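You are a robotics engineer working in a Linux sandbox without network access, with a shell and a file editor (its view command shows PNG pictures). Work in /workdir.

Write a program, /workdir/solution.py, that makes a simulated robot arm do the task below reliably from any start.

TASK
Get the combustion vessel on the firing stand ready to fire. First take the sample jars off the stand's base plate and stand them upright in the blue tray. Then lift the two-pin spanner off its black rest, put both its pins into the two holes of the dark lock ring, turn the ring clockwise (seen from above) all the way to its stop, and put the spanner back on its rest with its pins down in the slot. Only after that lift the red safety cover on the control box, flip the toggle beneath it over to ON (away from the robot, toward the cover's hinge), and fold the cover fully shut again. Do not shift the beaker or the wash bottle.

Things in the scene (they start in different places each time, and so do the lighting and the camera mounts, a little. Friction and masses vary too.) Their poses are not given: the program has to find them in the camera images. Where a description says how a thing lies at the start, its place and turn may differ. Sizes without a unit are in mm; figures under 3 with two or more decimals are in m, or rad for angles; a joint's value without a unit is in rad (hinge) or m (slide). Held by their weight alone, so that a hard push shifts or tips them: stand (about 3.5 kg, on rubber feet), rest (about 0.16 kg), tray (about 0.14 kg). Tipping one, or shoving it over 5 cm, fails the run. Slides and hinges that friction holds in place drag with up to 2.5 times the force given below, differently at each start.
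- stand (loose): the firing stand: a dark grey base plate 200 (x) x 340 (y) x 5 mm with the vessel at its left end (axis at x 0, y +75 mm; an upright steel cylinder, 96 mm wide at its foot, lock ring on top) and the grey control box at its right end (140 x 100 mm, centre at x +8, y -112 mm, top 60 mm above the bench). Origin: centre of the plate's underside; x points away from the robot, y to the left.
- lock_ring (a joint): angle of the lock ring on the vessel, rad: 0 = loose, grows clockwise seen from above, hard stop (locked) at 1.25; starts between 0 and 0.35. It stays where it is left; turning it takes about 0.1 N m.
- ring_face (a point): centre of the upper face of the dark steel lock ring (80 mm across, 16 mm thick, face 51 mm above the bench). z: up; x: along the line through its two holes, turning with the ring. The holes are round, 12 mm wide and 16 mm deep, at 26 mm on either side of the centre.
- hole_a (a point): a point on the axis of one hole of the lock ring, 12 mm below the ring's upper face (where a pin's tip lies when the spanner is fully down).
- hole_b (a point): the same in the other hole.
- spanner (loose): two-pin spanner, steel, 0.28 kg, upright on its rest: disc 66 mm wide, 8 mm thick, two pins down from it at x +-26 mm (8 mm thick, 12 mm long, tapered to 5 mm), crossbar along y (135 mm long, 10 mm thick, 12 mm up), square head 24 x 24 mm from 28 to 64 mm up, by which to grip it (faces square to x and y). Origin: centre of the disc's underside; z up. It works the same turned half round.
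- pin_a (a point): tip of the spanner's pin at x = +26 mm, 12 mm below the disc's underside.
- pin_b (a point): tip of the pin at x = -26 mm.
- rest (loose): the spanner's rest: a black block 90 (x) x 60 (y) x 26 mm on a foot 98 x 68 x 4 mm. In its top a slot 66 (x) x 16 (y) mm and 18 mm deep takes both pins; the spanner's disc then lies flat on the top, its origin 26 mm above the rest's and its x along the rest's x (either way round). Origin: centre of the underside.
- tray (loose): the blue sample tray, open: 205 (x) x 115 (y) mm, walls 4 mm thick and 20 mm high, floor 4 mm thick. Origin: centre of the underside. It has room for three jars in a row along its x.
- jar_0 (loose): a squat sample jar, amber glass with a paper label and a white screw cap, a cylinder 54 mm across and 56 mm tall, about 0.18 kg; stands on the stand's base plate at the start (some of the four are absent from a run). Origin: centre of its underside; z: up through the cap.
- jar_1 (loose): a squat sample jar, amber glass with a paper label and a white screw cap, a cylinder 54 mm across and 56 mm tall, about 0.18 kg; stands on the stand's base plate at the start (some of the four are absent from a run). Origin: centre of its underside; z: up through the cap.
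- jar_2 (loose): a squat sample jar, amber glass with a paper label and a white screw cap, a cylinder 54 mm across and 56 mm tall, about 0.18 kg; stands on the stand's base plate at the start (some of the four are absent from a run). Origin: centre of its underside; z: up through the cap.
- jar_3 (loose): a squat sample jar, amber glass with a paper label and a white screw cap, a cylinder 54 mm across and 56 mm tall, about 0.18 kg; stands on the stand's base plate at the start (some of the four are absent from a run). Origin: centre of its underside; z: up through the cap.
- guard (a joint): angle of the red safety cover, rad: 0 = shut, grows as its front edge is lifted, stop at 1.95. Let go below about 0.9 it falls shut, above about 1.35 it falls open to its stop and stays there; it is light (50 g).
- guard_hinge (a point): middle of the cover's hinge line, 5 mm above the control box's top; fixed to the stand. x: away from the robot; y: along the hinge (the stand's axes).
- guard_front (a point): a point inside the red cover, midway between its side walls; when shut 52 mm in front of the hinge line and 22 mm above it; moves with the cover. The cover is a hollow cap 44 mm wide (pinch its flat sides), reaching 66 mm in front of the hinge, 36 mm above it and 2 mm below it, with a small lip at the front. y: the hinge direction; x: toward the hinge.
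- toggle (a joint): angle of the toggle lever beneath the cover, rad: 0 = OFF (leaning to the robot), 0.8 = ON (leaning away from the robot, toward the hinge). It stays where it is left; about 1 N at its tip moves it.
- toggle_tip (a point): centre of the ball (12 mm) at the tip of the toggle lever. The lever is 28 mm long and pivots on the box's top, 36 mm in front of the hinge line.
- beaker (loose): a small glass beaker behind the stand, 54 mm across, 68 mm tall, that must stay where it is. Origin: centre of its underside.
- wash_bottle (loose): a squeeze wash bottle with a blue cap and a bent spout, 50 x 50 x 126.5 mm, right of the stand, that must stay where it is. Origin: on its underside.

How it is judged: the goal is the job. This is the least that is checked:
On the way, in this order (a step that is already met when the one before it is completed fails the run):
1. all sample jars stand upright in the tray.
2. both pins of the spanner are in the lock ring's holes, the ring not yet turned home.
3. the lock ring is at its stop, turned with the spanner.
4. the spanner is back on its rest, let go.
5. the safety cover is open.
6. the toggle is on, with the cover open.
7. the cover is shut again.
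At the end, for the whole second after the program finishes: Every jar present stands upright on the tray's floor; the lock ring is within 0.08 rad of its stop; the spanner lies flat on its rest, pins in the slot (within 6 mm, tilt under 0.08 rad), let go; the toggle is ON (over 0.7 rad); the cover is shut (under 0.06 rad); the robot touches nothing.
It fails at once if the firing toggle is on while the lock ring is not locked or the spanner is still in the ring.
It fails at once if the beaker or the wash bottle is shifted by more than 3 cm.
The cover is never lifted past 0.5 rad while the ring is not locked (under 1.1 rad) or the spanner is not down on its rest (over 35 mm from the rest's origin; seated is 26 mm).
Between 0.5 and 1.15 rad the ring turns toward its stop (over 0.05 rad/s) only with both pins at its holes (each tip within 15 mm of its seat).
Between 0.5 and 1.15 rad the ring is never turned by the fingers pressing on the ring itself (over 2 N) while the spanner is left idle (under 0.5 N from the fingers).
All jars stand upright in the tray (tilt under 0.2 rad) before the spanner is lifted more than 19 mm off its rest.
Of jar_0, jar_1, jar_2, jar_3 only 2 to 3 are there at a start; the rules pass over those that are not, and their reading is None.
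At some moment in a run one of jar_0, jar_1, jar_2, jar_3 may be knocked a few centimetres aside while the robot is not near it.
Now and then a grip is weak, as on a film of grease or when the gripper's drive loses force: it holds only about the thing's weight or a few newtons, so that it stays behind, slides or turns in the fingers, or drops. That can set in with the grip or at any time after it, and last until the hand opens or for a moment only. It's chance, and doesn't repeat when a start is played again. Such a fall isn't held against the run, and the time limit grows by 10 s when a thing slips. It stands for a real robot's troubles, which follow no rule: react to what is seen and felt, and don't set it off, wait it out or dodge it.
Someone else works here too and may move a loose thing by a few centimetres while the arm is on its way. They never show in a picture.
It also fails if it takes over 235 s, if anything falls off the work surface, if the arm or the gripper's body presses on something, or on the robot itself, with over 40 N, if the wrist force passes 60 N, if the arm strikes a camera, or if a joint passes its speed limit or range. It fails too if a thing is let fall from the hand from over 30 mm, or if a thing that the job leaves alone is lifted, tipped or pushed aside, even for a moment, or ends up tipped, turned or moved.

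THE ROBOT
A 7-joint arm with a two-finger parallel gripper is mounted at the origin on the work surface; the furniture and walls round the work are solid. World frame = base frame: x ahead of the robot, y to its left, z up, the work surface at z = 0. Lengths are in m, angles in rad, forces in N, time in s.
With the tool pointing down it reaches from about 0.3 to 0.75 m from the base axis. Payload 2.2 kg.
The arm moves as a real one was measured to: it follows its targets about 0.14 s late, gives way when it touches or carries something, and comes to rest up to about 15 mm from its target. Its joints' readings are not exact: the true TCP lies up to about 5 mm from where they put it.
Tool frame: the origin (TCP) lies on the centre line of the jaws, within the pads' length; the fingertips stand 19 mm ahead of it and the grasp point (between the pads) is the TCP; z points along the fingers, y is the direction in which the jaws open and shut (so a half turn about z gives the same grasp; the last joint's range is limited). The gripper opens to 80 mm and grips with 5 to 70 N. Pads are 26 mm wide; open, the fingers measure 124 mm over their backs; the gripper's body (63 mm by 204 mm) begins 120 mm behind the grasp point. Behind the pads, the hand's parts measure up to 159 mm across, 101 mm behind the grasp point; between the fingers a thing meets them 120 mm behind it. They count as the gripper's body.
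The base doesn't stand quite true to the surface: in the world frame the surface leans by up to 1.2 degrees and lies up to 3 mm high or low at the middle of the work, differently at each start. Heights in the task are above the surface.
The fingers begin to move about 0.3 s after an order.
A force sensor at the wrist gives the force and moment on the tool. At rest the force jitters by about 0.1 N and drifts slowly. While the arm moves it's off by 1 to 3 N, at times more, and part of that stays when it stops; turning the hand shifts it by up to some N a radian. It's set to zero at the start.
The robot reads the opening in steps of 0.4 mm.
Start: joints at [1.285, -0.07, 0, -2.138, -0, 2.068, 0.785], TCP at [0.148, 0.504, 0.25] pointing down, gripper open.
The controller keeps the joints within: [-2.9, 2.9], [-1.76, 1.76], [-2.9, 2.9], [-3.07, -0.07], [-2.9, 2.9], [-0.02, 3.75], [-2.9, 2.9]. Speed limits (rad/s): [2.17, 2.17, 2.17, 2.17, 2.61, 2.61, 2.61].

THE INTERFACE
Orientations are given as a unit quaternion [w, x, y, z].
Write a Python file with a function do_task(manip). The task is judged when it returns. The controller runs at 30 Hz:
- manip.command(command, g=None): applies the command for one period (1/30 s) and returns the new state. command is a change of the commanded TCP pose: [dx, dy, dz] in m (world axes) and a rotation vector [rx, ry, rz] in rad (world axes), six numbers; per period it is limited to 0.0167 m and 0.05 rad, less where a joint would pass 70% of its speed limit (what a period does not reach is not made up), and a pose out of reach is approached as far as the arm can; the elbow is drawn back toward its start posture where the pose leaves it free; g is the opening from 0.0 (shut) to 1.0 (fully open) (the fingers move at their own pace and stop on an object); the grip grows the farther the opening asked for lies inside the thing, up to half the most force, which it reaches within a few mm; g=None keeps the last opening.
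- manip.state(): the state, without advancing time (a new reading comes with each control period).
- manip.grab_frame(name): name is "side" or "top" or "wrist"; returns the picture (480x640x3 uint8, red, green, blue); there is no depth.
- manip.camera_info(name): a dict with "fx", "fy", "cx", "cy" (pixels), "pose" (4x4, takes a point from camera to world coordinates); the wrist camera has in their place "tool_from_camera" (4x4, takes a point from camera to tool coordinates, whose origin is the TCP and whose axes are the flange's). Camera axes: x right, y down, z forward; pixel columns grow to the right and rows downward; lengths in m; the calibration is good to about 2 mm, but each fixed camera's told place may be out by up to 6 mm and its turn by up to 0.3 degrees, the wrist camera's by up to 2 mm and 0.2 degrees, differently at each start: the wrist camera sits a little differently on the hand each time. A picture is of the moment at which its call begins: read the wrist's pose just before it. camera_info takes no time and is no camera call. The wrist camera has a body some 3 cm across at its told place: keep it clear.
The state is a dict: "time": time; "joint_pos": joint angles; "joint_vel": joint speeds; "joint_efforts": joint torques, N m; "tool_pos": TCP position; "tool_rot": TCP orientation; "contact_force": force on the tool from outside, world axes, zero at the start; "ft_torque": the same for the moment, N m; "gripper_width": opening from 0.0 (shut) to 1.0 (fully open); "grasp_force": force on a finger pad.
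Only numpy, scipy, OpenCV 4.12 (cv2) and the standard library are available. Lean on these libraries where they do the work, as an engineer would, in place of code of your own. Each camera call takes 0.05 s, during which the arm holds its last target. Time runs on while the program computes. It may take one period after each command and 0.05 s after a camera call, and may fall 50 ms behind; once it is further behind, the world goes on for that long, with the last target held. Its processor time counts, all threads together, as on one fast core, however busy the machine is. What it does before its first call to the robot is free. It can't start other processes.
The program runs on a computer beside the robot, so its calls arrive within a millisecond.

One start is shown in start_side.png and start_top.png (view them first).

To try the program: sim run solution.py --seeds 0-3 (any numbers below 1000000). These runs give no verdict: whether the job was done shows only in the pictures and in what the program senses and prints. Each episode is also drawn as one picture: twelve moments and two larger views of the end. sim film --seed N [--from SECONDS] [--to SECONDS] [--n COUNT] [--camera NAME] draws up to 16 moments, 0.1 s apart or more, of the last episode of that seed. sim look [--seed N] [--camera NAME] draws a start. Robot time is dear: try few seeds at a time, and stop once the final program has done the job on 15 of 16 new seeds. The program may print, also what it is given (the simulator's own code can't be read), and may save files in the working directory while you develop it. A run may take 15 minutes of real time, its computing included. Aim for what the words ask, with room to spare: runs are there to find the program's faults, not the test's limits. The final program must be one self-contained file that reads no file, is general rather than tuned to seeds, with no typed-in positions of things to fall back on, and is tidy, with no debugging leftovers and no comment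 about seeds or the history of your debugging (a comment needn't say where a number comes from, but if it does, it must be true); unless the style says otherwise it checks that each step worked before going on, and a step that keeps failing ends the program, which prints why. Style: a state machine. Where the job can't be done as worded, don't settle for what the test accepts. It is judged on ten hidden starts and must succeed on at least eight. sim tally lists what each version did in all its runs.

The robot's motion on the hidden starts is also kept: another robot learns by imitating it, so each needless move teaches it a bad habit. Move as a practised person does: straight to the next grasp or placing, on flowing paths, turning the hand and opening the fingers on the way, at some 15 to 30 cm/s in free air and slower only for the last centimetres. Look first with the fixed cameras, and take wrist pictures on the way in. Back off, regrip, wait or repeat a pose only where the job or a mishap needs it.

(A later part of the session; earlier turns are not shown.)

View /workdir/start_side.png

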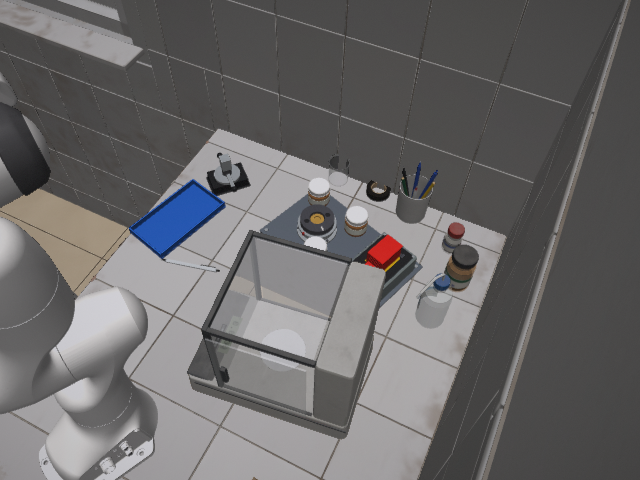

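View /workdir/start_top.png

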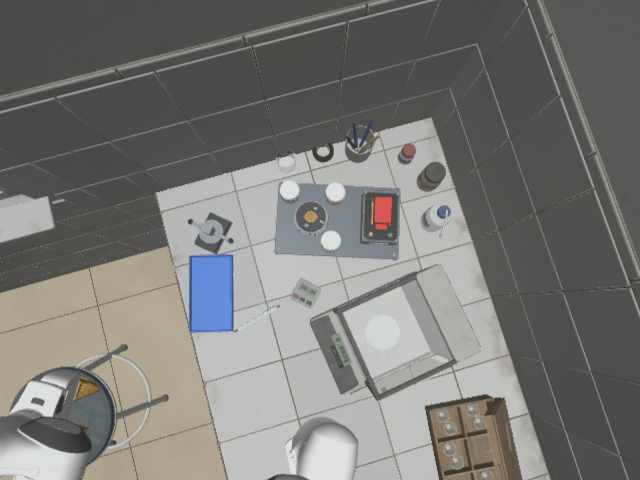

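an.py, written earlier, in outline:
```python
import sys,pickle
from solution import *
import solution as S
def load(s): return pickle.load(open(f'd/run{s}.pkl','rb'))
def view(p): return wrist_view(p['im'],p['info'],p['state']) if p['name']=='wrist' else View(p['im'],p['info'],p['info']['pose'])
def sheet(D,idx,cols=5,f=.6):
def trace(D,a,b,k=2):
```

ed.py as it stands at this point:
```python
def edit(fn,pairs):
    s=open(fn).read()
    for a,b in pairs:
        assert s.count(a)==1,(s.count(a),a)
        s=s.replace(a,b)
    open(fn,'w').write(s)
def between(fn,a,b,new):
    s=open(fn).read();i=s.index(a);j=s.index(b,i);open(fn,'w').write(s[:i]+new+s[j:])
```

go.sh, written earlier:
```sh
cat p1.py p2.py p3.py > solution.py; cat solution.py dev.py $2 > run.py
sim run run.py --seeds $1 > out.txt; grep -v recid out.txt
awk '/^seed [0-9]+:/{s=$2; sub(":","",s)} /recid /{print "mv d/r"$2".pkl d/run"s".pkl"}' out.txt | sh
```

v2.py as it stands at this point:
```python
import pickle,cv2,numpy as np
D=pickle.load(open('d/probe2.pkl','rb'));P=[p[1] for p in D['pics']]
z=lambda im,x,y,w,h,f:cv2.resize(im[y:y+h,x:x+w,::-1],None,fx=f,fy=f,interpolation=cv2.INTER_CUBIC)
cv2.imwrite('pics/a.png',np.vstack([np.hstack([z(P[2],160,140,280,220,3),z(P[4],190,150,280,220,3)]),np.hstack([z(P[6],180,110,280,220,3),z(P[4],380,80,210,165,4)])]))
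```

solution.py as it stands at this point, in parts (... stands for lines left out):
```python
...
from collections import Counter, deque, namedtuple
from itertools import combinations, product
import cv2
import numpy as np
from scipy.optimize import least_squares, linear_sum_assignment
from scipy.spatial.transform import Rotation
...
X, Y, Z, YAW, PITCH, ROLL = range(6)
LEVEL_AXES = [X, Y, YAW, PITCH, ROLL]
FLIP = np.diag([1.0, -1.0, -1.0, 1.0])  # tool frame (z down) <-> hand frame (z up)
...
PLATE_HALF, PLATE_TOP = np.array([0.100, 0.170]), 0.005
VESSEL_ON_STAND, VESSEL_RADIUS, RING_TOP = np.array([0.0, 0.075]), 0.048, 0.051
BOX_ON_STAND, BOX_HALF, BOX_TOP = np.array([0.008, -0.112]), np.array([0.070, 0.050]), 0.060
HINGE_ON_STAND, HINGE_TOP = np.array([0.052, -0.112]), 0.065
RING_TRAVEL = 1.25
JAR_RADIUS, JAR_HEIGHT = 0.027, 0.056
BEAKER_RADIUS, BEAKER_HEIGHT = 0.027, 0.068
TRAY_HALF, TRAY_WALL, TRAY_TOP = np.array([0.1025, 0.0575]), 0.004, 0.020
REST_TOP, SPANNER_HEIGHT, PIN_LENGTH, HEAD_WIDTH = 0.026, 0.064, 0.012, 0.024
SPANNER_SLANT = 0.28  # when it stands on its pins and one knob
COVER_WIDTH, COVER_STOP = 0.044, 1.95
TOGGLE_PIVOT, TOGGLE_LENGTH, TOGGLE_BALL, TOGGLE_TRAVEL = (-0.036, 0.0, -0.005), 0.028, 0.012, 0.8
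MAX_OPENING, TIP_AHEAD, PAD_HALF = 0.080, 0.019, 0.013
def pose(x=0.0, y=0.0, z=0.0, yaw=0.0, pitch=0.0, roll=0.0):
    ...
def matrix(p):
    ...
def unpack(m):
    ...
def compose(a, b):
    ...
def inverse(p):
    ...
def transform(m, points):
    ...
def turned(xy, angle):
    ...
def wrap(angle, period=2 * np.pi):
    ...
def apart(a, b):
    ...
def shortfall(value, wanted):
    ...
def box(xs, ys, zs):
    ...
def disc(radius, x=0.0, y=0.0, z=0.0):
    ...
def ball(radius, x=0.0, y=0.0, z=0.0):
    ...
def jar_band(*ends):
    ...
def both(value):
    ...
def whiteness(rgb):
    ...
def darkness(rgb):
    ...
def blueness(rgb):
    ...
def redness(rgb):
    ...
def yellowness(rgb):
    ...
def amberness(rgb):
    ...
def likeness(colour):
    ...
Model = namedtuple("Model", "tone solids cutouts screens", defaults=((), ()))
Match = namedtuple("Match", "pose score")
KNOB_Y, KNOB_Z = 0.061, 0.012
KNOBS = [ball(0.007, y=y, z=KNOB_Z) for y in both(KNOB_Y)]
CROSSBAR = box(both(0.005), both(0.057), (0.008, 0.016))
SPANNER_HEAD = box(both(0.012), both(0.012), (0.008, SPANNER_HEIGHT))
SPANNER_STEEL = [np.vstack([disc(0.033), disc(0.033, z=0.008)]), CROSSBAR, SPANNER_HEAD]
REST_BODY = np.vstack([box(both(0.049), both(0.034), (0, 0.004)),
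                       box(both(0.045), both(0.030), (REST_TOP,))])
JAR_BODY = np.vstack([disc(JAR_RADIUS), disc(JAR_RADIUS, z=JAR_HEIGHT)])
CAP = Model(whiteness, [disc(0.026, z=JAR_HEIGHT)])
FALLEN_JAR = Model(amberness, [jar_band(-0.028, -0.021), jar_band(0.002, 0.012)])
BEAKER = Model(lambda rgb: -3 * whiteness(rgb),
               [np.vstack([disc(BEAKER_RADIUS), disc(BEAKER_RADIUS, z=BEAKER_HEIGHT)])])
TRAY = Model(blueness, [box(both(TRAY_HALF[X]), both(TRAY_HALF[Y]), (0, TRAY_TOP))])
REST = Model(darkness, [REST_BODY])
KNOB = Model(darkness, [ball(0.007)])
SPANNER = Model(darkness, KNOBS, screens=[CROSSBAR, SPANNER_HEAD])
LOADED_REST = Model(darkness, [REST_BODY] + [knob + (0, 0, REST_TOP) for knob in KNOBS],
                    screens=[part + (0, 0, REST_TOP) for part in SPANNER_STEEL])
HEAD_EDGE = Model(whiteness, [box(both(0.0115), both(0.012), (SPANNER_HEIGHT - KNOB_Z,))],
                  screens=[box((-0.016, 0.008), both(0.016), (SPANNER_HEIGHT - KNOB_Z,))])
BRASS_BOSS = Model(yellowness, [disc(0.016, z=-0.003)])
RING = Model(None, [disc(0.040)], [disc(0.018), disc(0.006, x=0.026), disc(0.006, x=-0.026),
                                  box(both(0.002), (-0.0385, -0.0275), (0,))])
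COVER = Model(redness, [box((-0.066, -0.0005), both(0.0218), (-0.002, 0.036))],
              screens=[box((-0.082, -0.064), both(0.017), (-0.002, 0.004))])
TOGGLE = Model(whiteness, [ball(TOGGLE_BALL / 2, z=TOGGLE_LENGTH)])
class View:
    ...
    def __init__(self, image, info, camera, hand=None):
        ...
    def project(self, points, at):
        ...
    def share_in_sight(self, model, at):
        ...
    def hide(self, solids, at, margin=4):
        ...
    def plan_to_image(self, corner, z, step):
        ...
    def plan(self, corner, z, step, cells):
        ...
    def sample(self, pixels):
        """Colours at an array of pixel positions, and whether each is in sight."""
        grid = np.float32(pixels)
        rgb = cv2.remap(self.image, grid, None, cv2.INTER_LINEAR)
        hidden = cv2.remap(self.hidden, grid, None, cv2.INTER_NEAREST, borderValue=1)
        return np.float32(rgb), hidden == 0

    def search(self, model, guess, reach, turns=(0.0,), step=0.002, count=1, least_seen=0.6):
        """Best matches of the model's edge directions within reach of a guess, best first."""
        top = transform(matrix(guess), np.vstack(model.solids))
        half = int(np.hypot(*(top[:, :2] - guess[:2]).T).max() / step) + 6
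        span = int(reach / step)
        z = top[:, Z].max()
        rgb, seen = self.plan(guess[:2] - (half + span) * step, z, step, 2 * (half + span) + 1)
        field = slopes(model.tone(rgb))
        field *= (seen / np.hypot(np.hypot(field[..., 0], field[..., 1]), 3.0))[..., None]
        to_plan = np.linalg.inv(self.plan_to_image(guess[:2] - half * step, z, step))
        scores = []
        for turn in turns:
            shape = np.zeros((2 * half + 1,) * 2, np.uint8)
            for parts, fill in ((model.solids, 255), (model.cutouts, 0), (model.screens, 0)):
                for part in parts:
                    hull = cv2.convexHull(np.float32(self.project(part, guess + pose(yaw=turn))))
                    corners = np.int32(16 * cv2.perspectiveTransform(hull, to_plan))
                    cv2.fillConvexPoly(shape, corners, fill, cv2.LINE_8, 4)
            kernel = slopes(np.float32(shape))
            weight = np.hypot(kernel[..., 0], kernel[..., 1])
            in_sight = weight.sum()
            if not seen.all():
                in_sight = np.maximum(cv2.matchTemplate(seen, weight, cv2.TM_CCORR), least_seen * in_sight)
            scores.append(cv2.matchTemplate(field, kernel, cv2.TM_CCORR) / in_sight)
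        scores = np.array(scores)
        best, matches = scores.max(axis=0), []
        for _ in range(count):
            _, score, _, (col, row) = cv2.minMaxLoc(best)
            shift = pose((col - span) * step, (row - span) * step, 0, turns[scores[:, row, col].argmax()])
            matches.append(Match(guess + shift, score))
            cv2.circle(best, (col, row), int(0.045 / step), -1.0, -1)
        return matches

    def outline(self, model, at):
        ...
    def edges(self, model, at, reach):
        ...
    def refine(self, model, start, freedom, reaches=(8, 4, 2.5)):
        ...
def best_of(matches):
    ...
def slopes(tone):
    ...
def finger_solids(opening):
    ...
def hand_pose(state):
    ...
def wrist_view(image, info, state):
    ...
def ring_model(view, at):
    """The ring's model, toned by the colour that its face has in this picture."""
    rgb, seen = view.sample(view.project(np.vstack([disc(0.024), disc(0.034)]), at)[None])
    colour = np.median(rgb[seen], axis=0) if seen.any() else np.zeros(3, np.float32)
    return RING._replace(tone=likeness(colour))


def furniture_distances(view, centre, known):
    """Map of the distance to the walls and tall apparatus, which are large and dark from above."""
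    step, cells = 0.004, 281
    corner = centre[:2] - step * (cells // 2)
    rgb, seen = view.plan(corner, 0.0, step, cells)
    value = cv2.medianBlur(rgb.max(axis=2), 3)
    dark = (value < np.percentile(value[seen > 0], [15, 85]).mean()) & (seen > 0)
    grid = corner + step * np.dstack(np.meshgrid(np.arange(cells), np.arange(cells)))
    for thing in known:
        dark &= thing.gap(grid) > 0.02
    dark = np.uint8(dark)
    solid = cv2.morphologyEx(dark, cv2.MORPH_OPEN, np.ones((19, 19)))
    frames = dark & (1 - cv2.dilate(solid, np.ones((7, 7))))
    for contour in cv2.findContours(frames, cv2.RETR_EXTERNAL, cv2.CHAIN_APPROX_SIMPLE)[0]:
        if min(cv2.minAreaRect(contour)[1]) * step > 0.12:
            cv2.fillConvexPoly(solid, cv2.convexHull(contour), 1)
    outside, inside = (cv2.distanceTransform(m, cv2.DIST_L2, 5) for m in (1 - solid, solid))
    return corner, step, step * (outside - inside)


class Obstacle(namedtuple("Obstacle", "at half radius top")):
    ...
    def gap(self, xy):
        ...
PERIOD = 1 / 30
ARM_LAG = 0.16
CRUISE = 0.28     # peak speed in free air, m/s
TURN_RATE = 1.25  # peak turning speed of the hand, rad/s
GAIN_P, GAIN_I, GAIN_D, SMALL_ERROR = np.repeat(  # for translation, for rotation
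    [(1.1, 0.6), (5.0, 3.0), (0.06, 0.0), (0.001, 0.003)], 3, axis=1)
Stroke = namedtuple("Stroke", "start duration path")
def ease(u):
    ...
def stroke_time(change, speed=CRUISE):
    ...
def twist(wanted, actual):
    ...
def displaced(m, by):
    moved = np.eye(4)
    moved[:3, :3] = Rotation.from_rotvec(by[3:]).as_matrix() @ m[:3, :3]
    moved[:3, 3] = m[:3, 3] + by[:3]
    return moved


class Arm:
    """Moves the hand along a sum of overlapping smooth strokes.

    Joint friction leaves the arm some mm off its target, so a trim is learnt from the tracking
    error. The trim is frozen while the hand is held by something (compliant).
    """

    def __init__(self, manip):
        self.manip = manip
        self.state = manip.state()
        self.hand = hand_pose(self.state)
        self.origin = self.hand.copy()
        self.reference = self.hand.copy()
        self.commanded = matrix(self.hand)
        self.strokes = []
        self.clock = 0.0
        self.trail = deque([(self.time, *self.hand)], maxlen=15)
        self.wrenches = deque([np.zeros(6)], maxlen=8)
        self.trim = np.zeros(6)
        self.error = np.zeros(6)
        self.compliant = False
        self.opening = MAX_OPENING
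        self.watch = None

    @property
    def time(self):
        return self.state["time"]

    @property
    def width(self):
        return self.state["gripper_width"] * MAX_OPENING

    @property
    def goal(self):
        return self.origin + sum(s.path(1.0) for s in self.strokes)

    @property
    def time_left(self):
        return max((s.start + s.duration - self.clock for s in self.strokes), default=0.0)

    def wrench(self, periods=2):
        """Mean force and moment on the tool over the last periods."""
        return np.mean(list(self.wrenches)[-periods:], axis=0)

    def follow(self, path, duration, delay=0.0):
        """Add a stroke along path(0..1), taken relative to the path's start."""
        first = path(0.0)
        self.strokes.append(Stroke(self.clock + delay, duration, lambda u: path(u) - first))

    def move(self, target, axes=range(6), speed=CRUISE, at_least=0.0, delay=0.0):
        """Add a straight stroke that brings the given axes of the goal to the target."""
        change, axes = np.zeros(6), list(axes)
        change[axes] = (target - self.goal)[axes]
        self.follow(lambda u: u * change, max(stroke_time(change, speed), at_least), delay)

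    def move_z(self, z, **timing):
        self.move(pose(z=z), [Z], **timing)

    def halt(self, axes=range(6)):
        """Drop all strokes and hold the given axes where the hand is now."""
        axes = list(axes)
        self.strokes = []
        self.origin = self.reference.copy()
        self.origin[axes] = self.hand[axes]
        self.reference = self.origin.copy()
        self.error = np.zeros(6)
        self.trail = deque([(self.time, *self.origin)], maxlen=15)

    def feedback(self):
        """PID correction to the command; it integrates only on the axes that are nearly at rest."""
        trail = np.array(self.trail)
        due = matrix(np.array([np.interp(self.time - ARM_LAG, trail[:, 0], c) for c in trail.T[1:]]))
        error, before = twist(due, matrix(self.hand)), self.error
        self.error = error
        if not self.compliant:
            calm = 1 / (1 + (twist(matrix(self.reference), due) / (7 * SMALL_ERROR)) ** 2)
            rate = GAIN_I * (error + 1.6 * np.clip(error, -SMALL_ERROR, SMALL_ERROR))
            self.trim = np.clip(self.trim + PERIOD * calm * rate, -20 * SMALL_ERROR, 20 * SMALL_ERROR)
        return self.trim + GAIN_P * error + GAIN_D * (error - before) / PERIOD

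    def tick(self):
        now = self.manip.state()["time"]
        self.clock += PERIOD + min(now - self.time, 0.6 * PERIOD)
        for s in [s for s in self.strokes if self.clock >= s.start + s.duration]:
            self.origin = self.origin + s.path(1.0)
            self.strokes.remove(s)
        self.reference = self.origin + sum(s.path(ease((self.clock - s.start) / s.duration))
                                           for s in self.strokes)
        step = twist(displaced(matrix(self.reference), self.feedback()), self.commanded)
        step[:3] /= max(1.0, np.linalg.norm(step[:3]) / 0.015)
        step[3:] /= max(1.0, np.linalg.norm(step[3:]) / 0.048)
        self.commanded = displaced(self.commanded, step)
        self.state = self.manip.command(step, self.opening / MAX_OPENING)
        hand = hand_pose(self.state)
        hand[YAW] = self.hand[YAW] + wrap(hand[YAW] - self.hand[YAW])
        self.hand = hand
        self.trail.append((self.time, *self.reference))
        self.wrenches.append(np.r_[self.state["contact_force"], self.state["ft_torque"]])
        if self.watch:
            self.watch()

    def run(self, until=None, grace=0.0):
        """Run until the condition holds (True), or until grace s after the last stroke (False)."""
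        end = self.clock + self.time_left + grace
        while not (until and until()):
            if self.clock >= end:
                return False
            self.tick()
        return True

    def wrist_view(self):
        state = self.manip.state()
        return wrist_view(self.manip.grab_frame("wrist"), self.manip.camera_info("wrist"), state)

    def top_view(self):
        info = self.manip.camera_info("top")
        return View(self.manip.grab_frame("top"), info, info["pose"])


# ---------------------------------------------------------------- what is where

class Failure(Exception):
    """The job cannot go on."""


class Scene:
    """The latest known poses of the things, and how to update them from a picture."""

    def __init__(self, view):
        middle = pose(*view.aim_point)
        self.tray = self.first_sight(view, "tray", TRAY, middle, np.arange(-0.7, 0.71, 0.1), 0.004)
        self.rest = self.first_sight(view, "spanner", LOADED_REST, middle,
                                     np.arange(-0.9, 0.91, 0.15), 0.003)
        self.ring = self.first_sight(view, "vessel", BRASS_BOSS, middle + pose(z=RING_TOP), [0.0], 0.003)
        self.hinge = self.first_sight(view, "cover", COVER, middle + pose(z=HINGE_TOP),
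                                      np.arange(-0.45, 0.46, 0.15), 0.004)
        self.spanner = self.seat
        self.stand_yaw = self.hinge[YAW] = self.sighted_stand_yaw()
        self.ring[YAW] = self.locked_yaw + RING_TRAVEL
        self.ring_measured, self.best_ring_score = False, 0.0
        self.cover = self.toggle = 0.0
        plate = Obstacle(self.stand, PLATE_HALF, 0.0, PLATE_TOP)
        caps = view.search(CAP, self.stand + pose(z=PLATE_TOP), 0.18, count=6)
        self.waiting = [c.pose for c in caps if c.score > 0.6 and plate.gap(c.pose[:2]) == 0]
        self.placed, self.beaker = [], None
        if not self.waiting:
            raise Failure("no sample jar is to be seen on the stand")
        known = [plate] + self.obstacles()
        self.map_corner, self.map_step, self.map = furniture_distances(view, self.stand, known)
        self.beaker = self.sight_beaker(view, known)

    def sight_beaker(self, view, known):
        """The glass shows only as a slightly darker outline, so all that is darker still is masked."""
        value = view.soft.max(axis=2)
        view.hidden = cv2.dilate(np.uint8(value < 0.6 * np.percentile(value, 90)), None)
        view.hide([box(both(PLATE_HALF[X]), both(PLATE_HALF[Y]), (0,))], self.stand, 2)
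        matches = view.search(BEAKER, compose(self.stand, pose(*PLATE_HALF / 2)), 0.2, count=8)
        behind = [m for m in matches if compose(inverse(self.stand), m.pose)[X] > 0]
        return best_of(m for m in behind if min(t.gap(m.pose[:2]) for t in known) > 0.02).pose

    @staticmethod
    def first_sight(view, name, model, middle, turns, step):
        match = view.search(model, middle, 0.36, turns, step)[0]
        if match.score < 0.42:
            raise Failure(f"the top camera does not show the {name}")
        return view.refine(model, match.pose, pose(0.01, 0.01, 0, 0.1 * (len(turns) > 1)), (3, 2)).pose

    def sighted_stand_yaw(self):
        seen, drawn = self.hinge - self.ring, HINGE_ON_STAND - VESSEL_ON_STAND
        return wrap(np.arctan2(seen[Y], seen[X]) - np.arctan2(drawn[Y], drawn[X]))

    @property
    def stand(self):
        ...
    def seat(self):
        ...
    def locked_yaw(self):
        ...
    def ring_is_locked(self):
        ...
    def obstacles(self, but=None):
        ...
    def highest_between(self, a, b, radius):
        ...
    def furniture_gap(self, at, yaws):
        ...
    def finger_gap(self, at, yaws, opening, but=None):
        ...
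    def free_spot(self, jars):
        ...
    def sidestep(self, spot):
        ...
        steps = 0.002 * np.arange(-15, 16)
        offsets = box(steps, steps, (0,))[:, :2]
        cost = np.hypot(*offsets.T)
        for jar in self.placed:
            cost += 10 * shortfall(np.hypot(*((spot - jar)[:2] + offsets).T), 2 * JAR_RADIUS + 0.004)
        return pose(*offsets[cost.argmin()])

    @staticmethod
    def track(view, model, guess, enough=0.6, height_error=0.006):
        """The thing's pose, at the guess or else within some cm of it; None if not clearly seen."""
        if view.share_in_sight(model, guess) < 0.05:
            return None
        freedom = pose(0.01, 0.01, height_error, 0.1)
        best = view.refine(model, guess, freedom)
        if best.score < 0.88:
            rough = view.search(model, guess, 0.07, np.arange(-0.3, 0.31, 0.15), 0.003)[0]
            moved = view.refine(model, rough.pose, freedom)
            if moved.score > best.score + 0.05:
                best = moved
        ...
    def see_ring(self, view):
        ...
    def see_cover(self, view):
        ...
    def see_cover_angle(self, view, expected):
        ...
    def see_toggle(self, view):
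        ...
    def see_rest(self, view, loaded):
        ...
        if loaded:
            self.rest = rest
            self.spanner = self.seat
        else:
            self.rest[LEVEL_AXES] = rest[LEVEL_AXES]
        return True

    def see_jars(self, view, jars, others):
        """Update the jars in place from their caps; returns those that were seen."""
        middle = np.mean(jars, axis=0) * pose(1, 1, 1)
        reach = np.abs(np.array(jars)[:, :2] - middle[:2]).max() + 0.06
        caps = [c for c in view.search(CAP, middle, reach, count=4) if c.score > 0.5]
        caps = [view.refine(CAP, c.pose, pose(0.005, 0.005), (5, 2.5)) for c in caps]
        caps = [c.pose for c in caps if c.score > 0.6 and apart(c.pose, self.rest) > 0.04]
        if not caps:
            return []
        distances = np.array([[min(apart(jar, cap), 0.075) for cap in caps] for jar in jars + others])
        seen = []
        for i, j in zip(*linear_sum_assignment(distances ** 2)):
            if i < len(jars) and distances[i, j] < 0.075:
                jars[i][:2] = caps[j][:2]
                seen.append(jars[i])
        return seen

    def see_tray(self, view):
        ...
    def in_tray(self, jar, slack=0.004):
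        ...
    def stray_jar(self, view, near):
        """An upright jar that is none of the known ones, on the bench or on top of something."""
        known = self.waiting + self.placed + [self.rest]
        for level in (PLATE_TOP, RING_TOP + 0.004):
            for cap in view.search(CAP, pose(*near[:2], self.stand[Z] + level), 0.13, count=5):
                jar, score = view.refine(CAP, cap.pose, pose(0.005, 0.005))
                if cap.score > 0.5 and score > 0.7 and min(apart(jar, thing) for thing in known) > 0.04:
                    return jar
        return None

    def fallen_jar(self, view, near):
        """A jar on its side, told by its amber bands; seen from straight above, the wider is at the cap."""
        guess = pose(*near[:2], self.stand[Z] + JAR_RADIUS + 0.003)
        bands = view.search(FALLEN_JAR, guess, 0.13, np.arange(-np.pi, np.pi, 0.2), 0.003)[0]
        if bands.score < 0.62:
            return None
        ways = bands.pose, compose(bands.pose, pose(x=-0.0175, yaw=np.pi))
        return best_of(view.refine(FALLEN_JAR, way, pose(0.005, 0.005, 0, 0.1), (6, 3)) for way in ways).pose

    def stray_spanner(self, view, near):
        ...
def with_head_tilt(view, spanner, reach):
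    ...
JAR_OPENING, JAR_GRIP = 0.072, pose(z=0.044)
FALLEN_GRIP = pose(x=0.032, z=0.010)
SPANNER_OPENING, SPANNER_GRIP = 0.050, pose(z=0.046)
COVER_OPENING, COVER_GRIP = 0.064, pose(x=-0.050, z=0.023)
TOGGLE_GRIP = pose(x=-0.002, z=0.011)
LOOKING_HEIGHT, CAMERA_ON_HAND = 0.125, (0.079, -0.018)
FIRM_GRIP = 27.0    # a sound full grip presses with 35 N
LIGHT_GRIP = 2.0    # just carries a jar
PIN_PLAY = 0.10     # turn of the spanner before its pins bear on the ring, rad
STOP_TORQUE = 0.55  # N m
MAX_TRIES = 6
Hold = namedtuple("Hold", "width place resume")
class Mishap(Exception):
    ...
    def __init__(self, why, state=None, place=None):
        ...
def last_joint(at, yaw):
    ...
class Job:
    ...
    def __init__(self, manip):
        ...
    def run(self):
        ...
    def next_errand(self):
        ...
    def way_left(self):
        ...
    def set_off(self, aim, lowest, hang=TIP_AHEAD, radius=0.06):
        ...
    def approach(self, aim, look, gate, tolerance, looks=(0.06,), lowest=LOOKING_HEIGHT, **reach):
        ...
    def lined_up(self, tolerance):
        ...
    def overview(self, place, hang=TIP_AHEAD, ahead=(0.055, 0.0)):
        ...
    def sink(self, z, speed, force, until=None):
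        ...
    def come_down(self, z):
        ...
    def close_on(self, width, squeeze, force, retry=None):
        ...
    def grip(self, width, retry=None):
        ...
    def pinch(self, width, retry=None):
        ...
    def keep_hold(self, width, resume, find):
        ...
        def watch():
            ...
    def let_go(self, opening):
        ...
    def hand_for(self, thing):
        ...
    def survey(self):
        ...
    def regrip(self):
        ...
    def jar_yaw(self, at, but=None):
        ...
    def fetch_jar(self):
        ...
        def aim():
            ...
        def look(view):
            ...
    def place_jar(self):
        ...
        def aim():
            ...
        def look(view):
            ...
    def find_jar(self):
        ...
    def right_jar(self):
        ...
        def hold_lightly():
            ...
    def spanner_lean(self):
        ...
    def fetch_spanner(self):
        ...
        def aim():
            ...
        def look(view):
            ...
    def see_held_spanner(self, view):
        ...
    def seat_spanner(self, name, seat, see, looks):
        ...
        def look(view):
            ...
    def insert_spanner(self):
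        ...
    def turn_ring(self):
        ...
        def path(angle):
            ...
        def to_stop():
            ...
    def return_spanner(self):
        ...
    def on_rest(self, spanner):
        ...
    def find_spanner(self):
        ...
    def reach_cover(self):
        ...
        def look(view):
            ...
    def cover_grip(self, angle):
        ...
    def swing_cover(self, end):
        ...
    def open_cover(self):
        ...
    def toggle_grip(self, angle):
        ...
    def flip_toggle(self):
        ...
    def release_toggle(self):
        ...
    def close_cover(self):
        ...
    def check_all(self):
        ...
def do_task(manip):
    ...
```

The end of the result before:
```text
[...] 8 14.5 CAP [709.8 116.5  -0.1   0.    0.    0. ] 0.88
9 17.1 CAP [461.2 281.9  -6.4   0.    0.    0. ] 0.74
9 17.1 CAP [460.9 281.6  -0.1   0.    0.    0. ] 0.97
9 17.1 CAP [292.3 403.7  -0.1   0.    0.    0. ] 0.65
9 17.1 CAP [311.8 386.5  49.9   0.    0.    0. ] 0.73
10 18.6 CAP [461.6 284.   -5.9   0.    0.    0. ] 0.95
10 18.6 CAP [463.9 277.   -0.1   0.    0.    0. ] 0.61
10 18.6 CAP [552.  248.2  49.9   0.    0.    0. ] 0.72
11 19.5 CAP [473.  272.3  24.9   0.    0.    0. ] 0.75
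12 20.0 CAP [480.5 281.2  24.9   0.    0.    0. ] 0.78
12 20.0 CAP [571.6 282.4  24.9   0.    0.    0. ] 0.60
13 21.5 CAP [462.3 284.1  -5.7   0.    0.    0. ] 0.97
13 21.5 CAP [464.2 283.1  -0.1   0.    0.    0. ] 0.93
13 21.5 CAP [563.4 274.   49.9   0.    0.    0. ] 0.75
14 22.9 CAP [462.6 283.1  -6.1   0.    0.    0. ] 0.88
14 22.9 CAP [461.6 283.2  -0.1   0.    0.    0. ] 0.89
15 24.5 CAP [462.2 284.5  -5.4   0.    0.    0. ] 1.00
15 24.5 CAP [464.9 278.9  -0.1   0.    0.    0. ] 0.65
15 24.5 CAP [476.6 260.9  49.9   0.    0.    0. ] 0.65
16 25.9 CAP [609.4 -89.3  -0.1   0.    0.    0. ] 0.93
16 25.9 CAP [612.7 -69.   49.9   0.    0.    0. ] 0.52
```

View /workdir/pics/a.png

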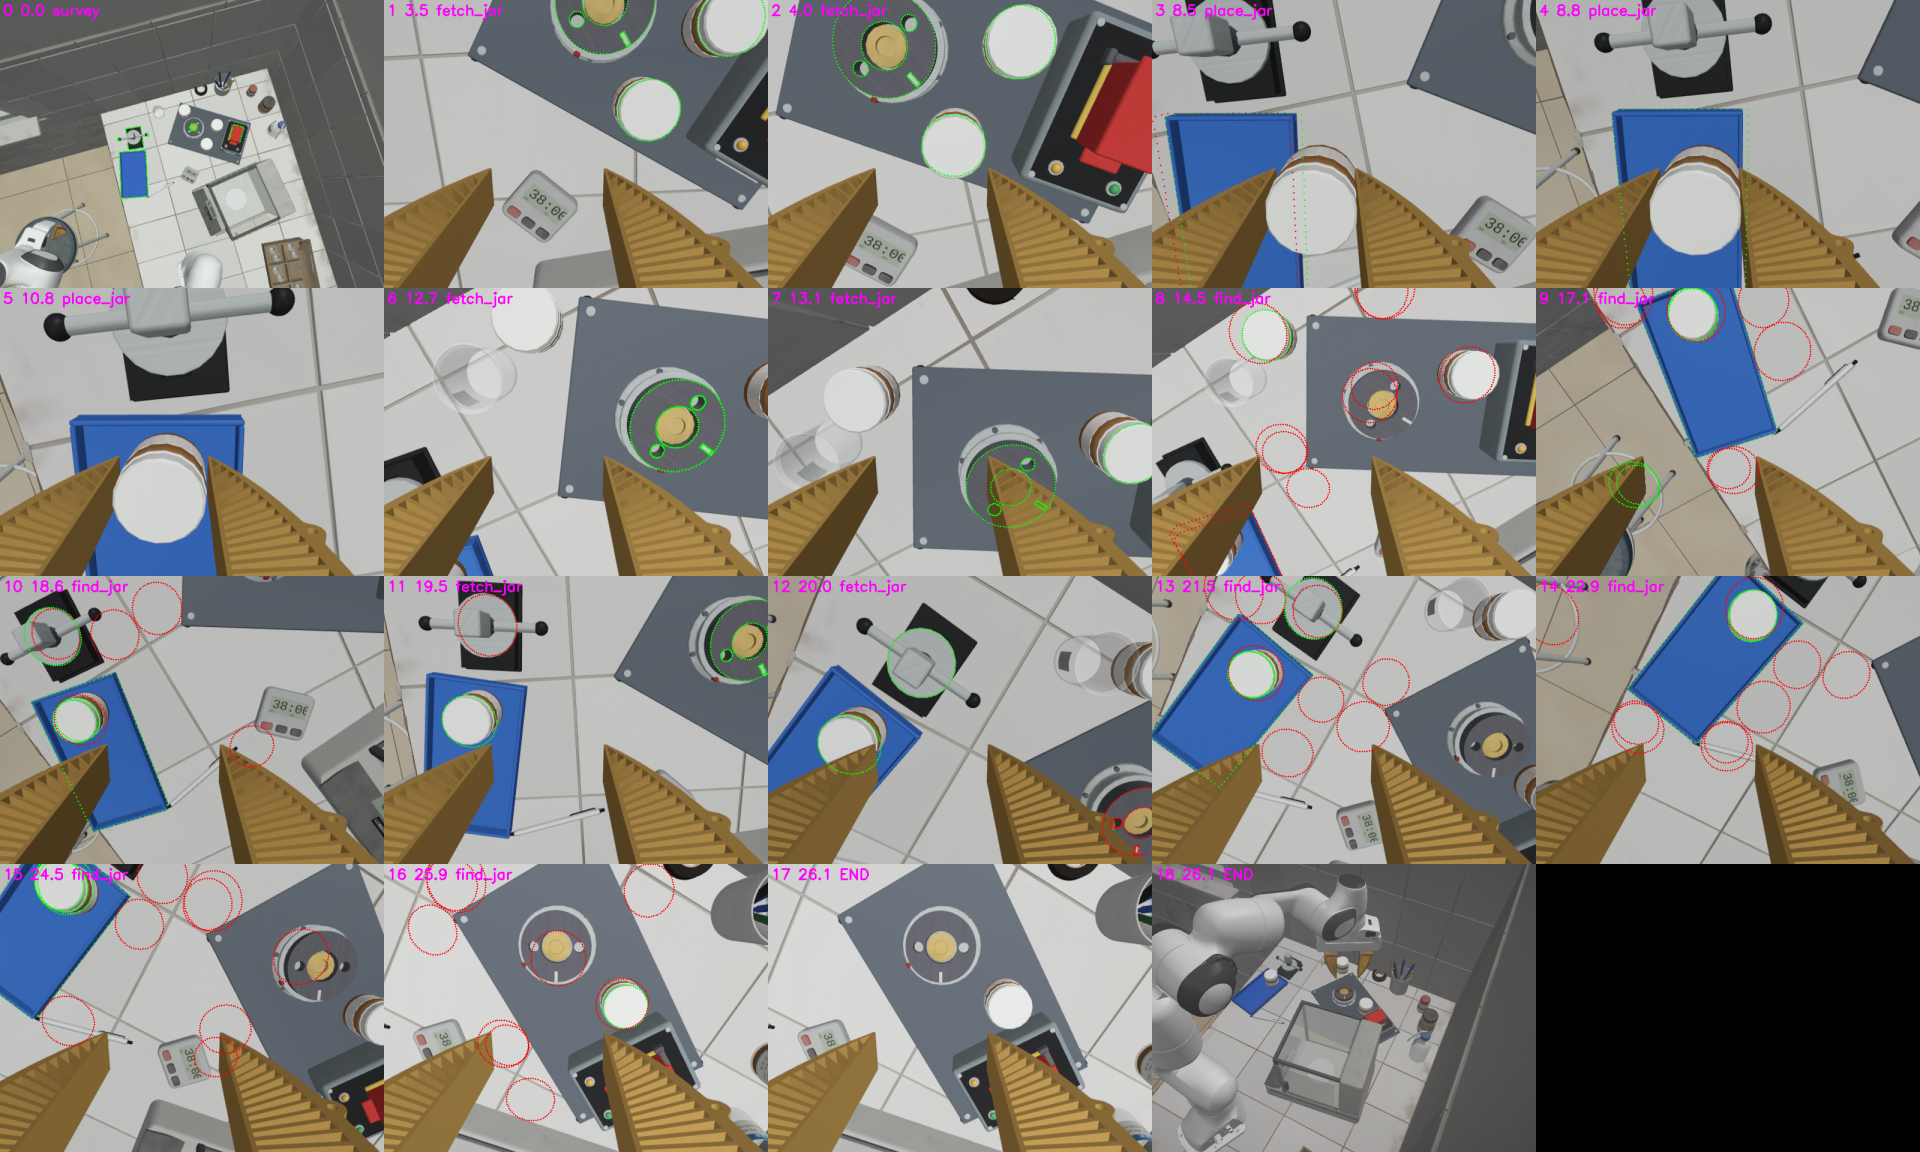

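```bash
cd /workdir && cat > t_cap.py <<'EOF'
from an import *
rows=[];ims=[]
for s in (501,100,406,103,11,13,9,8,7,6,5,14,10):
  D=load(s)
  for i,p in enumerate(D['pics']):
    if p['name']!='wrist' or p['phase'] not in('fetch_jar','find_jar','right_jar'): continue
    v=view(p);c0=pose(*v.hand[:2]+turned(np.array([.04,0]),v.hand[YAW]),-.002)
    top=np.percentile(whiteness(v.image[::8,::8]),85)
    for c in v.search(CAP,c0,.15,count=6):
        if c.score<.3: continue
        f=v.refine(CAP,c.pose,pose(.005,.005),(5,2.5))
        if f.score<.45: continue
        rgb,seen=v.sample(v.project(np.vstack([disc(r,z=JAR_HEIGHT) for r in (.007,.014,.021)]),f.pose)[None]);w=whiteness(rgb)[seen]
        if len(w)<20: lo=hi=0
        else: lo,hi=np.percentile(w,[10,90])
        px=v.project(np.array([[0,0,JAR_HEIGHT]]),f.pose)[0].astype(int)+100
        im=cv2.copyMakeBorder(p['im'][:,:,::-1],100,100,100,100,cv2.BORDER_CONSTANT);px=np.clip(px,80,(760,600))
        t=cv2.resize(im[px[1]-80:px[1]+80,px[0]-80:px[0]+80],(110,110))
        for k,x in enumerate(['%d/%d'%(s,i),'s%.2f r%.2f'%(c.score,f.score),'%.2f %d v%.1f'%(lo/top,hi-lo,v.share_in_sight(CAP,f.pose))]): cv2.putText(t,x,(1,12+k*44),0,.42,(0,0,255),1)
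        ims.append((c.score,t))
ims=[t for _,t in sorted(ims,key=lambda x:x[0])][:153];print(len(ims))
while len(ims)%17: ims.append(ims[0]*0)
cv2.imwrite('pics/a.png',np.vstack([np.hstack(ims[i:i+17]) for i in range(0,len(ims),17)]))
EOF
python3 t_cap.py
```

View /workdir/pics/a.png

```text
140
```

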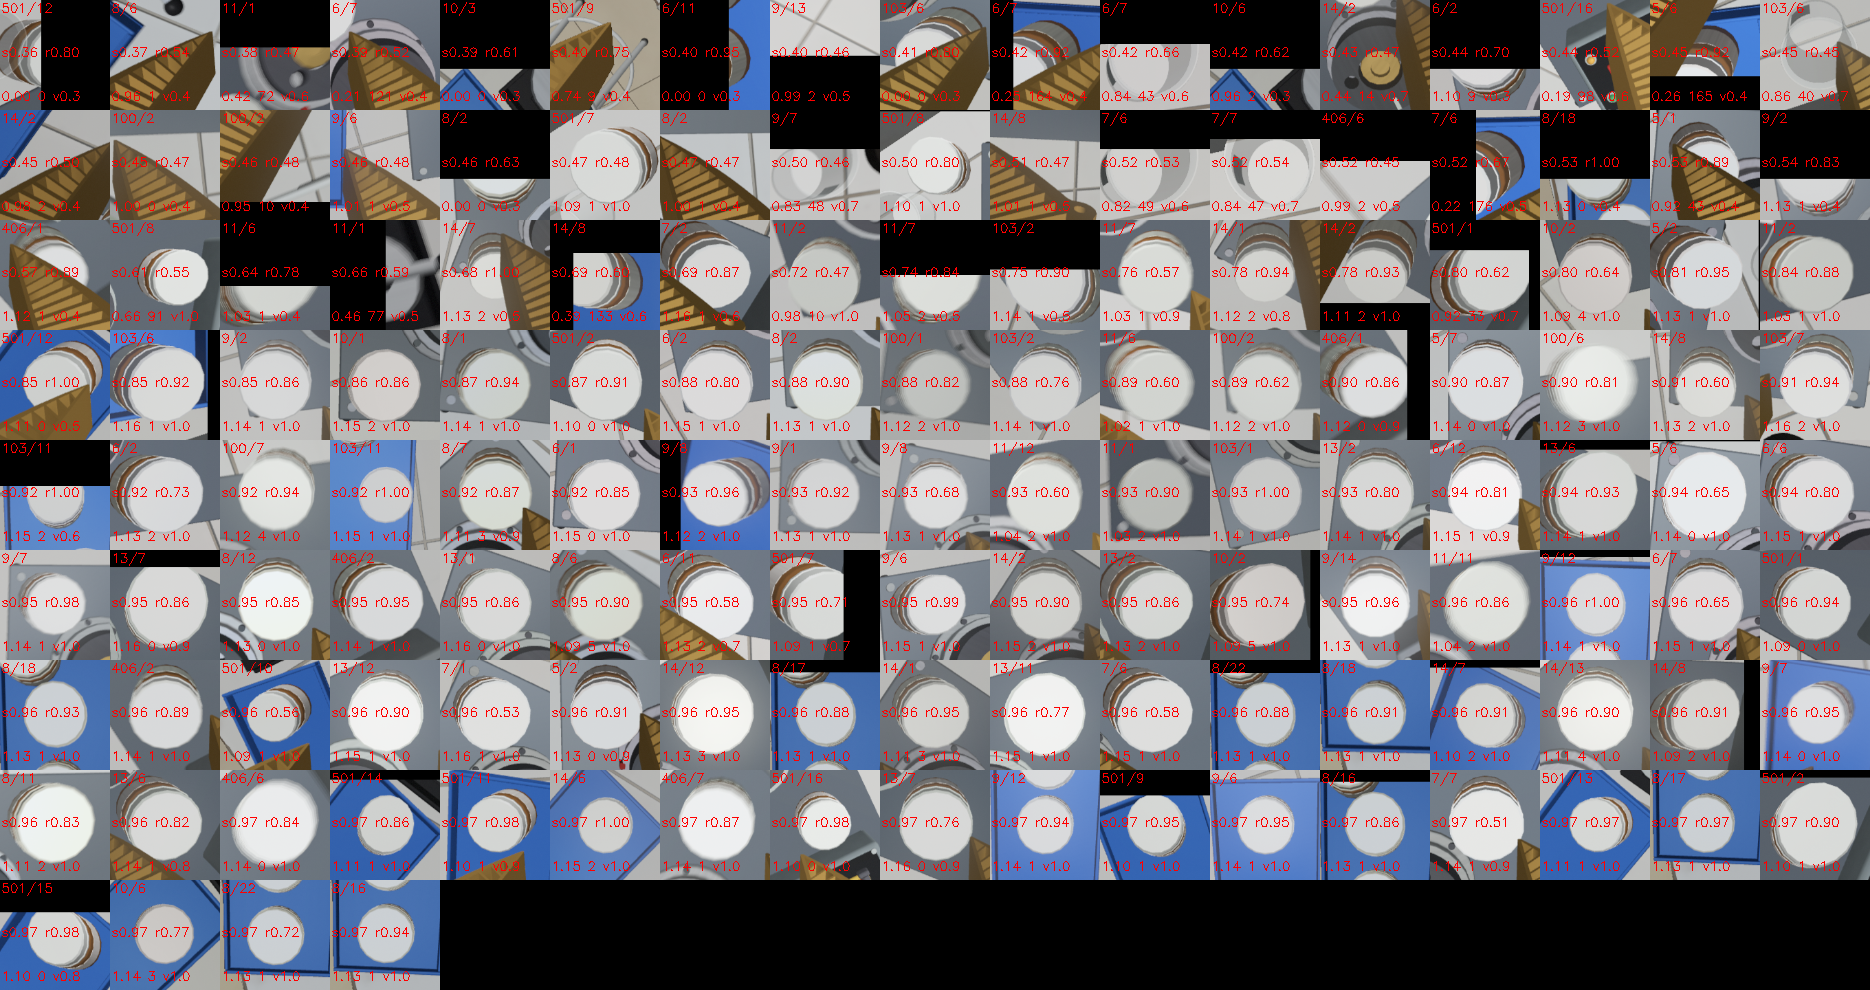

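```bash
cd /workdir && cat > t_cap.py <<'EOF'
from an import *
rows=[];ims=[]
for s in (501,100,406,103,11,13,9,8,7,6,5,14,10):
  D=load(s)
  for i,p in enumerate(D['pics']):
    if p['name']!='wrist' or p['phase'] not in('fetch_jar','find_jar','right_jar'): continue
    v=view(p);c0=pose(*v.hand[:2]+turned(np.array([.04,0]),v.hand[YAW]),-.002)
    top=np.percentile(whiteness(v.image[::8,::8]),85)
    for c in v.search(CAP,c0,.15,count=6):
        if c.score<.3 or c.score>.85: continue
        f=v.refine(CAP,c.pose,pose(.005,.005),(5,2.5))
        rgb,seen=v.sample(v.project(np.vstack([disc(r,z=JAR_HEIGHT) for r in (.007,.014,.021)]),f.pose)[None]);w=whiteness(rgb)[seen]
        if len(w)<40: continue
        lo,hi=np.percentile(w,[10,90])
        if hi-lo>12: continue
        rgb,seen=v.sample(v.project(disc(.031,z=JAR_HEIGHT),f.pose)[None]);o=np.percentile(whiteness(rgb)[seen],80)
        px=v.project(np.array([[0,0,JAR_HEIGHT]]),f.pose)[0].astype(int)+100
        im=cv2.copyMakeBorder(p['im'][:,:,::-1],100,100,100,100,cv2.BORDER_CONSTANT);px=np.clip(px,80,(760,600))
        t=cv2.resize(im[px[1]-80:px[1]+80,px[0]-80:px[0]+80],(130,130))
        for k,x in enumerate(['%d/%d'%(s,i),'s%.2f r%.2f'%(c.score,f.score),'g%.2f l%.2f'%(lo/top,lo/o)]): cv2.putText(t,x,(1,14+k*52),0,.55,(0,0,255),1)
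        ims.append((-lo/o,t))
print(len(ims));ims=[t for _,t in sorted(ims,key=lambda x:x[0])][:70]
while len(ims)%14: ims.append(ims[0]*0)
cv2.imwrite('pics/a.png',np.vstack([np.hstack(ims[i:i+14]) for i in range(0,len(ims),14)]))
EOF
python3 t_cap.py
```

View /workdir/pics/a.png

```text
260
```

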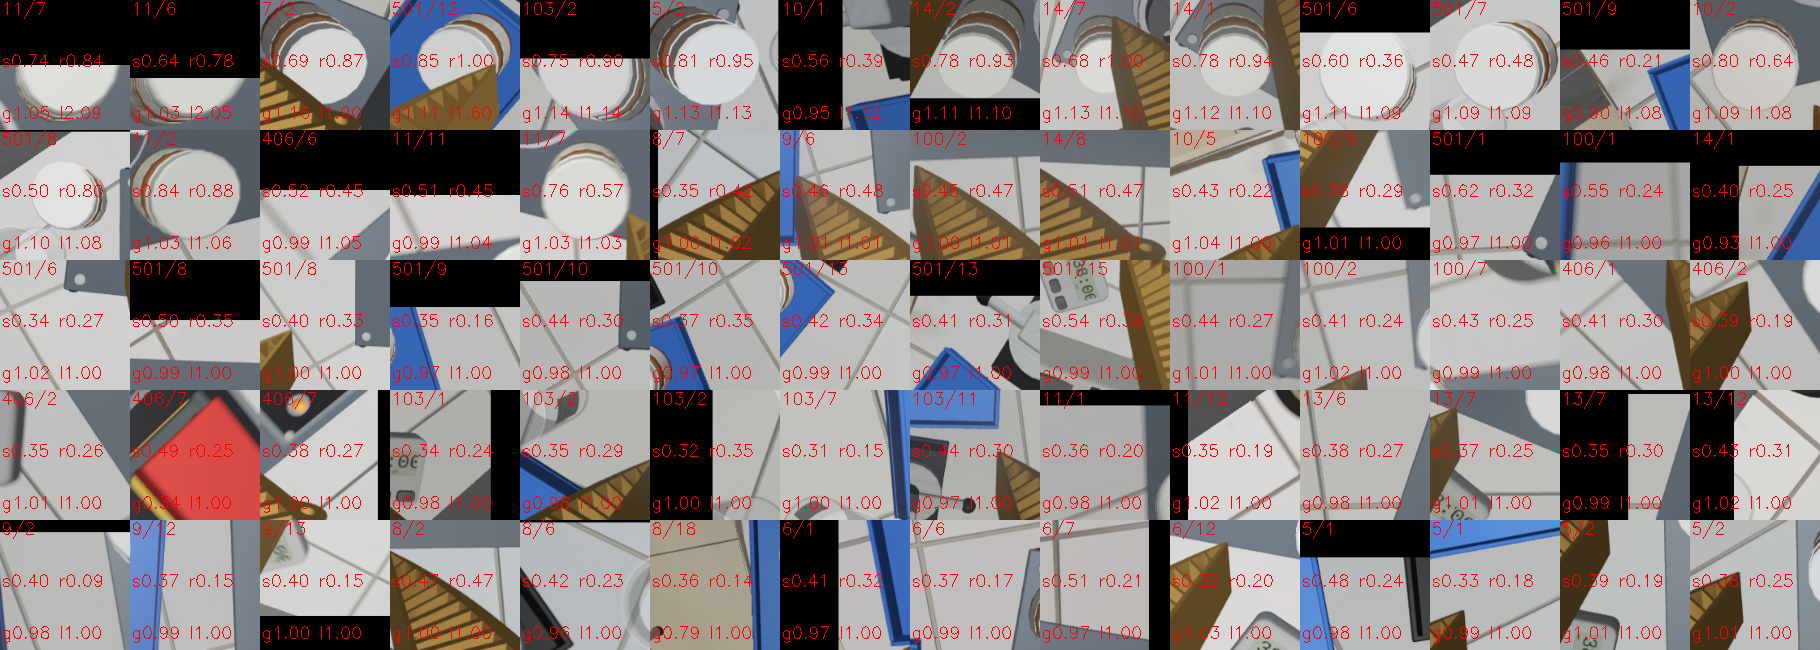

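```bash
cd /workdir && cat > e22.py <<'EOF'
from ed import *
edit('p1.py',[('''def furniture_distances(''','''def find_caps(view, near, reach):
    """Caps of jars at the height of a guess: evenly white discs that have a clear outline or,
    against the pale bench, are brighter than the bench and all round them."""
    bench = np.percentile(whiteness(view.image[::8, ::8]), 85)
    inside = np.vstack([disc(radius, z=JAR_HEIGHT) for radius in (0.006, 0.012, 0.018)])
    caps = []
    for rough, score in view.search(CAP, near, reach, count=8):
        if score < 0.4:
            break
        cap = view.refine(CAP, rough, pose(0.005, 0.005), (5, 2.5)).pose
        face, rim = (view.tones(whiteness, points, cap) for points in (inside, disc(0.031, z=JAR_HEIGHT)))
        if len(face) > 40 and len(rim) > 12:
            low, high = np.percentile(face, [10, 90])
            bright = low > 1.03 * max(bench, np.percentile(rim, 80))
            if high - low < 12 and (score > 0.7 or bright):
                caps.append(Match(cap, score))
    return caps


def furniture_distances('''),
('''    def search(self''','''    def tones(self, tone, points, at):
        rgb, seen = self.sample(self.project(points, at)[None])
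        return tone(rgb)[seen]

    def search(self''')])
between('p3.py','    def see_jars','        if not caps:','''    @staticmethod
    def see_jars(view, jars, others):
        """Update the jars in place from their caps; returns those that were seen."""
        middle = np.mean(jars, axis=0) * pose(1, 1, 1)
        reach = np.abs(np.array(jars)[:, :2] - middle[:2]).max() + KNOCK
        caps = [cap.pose for cap in find_caps(view, middle, reach)]
''')
edit('p3.py',[('apart(jar, cap), 0.075)','apart(jar, cap), KNOCK)'),('distances[i, j] < 0.075','distances[i, j] < KNOCK'),
('class Failure(','KNOCK = 0.09  # how far from its known place a jar is still taken for the same one\n\n\nclass Failure(')])
between('p3.py','        known = self.waiting + self.placed + [self.rest]','    def fallen_jar','''        known = self.waiting + self.placed + [self.rest]
        caps = [cap for level in (PLATE_TOP, RING_TOP + 0.004)
                for cap in find_caps(view, pose(*near[:2], self.stand[Z] + level), 0.13)]
        return best_of(c for c in caps if min(apart(c.pose, thing) for thing in known) > 0.04).pose

''')
EOF
python3 e22.py; cat p1.py p2.py p3.py p4.py > solution.py; python3 - <<'EOF'
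from an import *
import time
for s in (501,11,13):
  D=load(s)
  for i,p in enumerate(D['pics']):
    if p['phase'] not in('fetch_jar','find_jar','check_all'): continue
    v=view(p);c0=pose(*v.hand[:2]+turned(np.array([.04,0]),v.hand[YAW]),-.002) if v.hand is not None else pose(.48,.28,-.01)
    t=time.time();f=lambda z:[((c.pose[:2]*1e3).round().tolist(),round(c.score,2)) for c in find_caps(v,c0+pose(z=z),.16)]
    print(s,i,f(0),'%.3f'%(time.time()-t),'UP',f(.05))
EOF
sh go.sh 501 hq.py
```

```text
501 1 [([525.0, -42.0], 0.96), ([607.0, -85.0], 0.8)] 0.061 UP []
501 2 [([610.0, -88.0], 0.97), ([525.0, -42.0], 0.87)] 0.025 UP []
501 6 [([714.0, 118.0], 0.6)] 0.027 UP []
501 7 [([607.0, -93.0], 0.95), ([714.0, 118.0], 0.47)] 0.040 UP [([632.0, -73.0], 0.61)]
501 8 [([608.0, -92.0], 0.96), ([711.0, 117.0], 0.5)] 0.049 UP []
501 9 [([461.0, 282.0], 0.97)] 0.036 UP [([458.0, 274.0], 0.67)]
501 10 [([464.0, 278.0], 0.96)] 0.042 UP []
501 11 [([463.0, 283.0], 0.97)] 0.028 UP []
501 12 [([464.0, 284.0], 0.85)] 0.028 UP []
501 13 [([463.0, 284.0], 0.97)] 0.044 UP [([482.0, 274.0], 0.7)]
501 14 [([462.0, 283.0], 0.97)] 0.033 UP []
501 15 [([463.0, 283.0], 0.97)] 0.036 UP []
501 16 [([609.0, -90.0], 0.97)] 0.048 UP [([613.0, -70.0], 0.69)]
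11 1 [([534.0, 61.0], 0.93)] 0.044 UP []
11 2 [([526.0, -52.0], 0.84), ([537.0, 60.0], 0.72)] 0.043 UP []
11 6 [([528.0, -54.0], 0.89)] 0.044 UP []
11 7 [([529.0, -52.0], 0.76), ([650.0, -57.0], 0.74)] 0.026 UP []
11 11 [([653.0, -57.0], 0.96)] 0.023 UP []
11 12 [([654.0, -59.0], 0.93)] 0.022 UP []
11 37 [([397.0, 289.0], 0.97), ([331.0, 288.0], 0.97), ([470.0, 295.0], 0.96)] 0.047 UP [([395.0, 277.0], 0.96), ([332.0, 277.0], 0.96), ([465.0, 284.0], 0.94)]
13 1 [([640.0, 75.0], 0.95)] 0.034 UP [([633.0, -16.0], 0.59)]
13 2 [([622.0, -41.0], 0.95), ([639.0, 77.0], 0.93)] 0.036 UP []
13 6 [([522.0, -40.0], 0.96), ([623.0, -39.0], 0.94)] 0.044 UP [([528.0, -22.0], 0.74)]
13 7 [([521.0, -38.0], 0.97), ([622.0, -37.0], 0.95)] 0.029 UP [([624.0, -34.0], 0.59)]
13 11 [([622.0, -39.0], 0.96)] 0.025 UP []
13 12 [([622.0, -37.0], 0.96)] 0.046 UP []
13 29 [([470.0, 331.0], 0.97), ([406.0, 325.0], 0.97), ([346.0, 352.0], 0.96)] 0.050 UP [([467.0, 318.0], 0.97), ([405.0, 312.0], 0.97), ([348.0, 337.0], 0.95)]
seed 501: stopped at 13.86 s: the arm or the gripper's body pressed on something with over 40 N (gripper body/arm wrist3 on wall_x0_c0) (13.86 s, 0.36 s of it while the program computed)
  peaks (forces smoothed over 0.04 s; joint_speed as a share of its limit): {'wrist_N': 42.22, 'joint_speed': 0.44}; upsets: ['jar_3 knocked at 10.2 s']
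seed 501 drawn, picture: /workdir/pics/film_110_501.png
1 run
```

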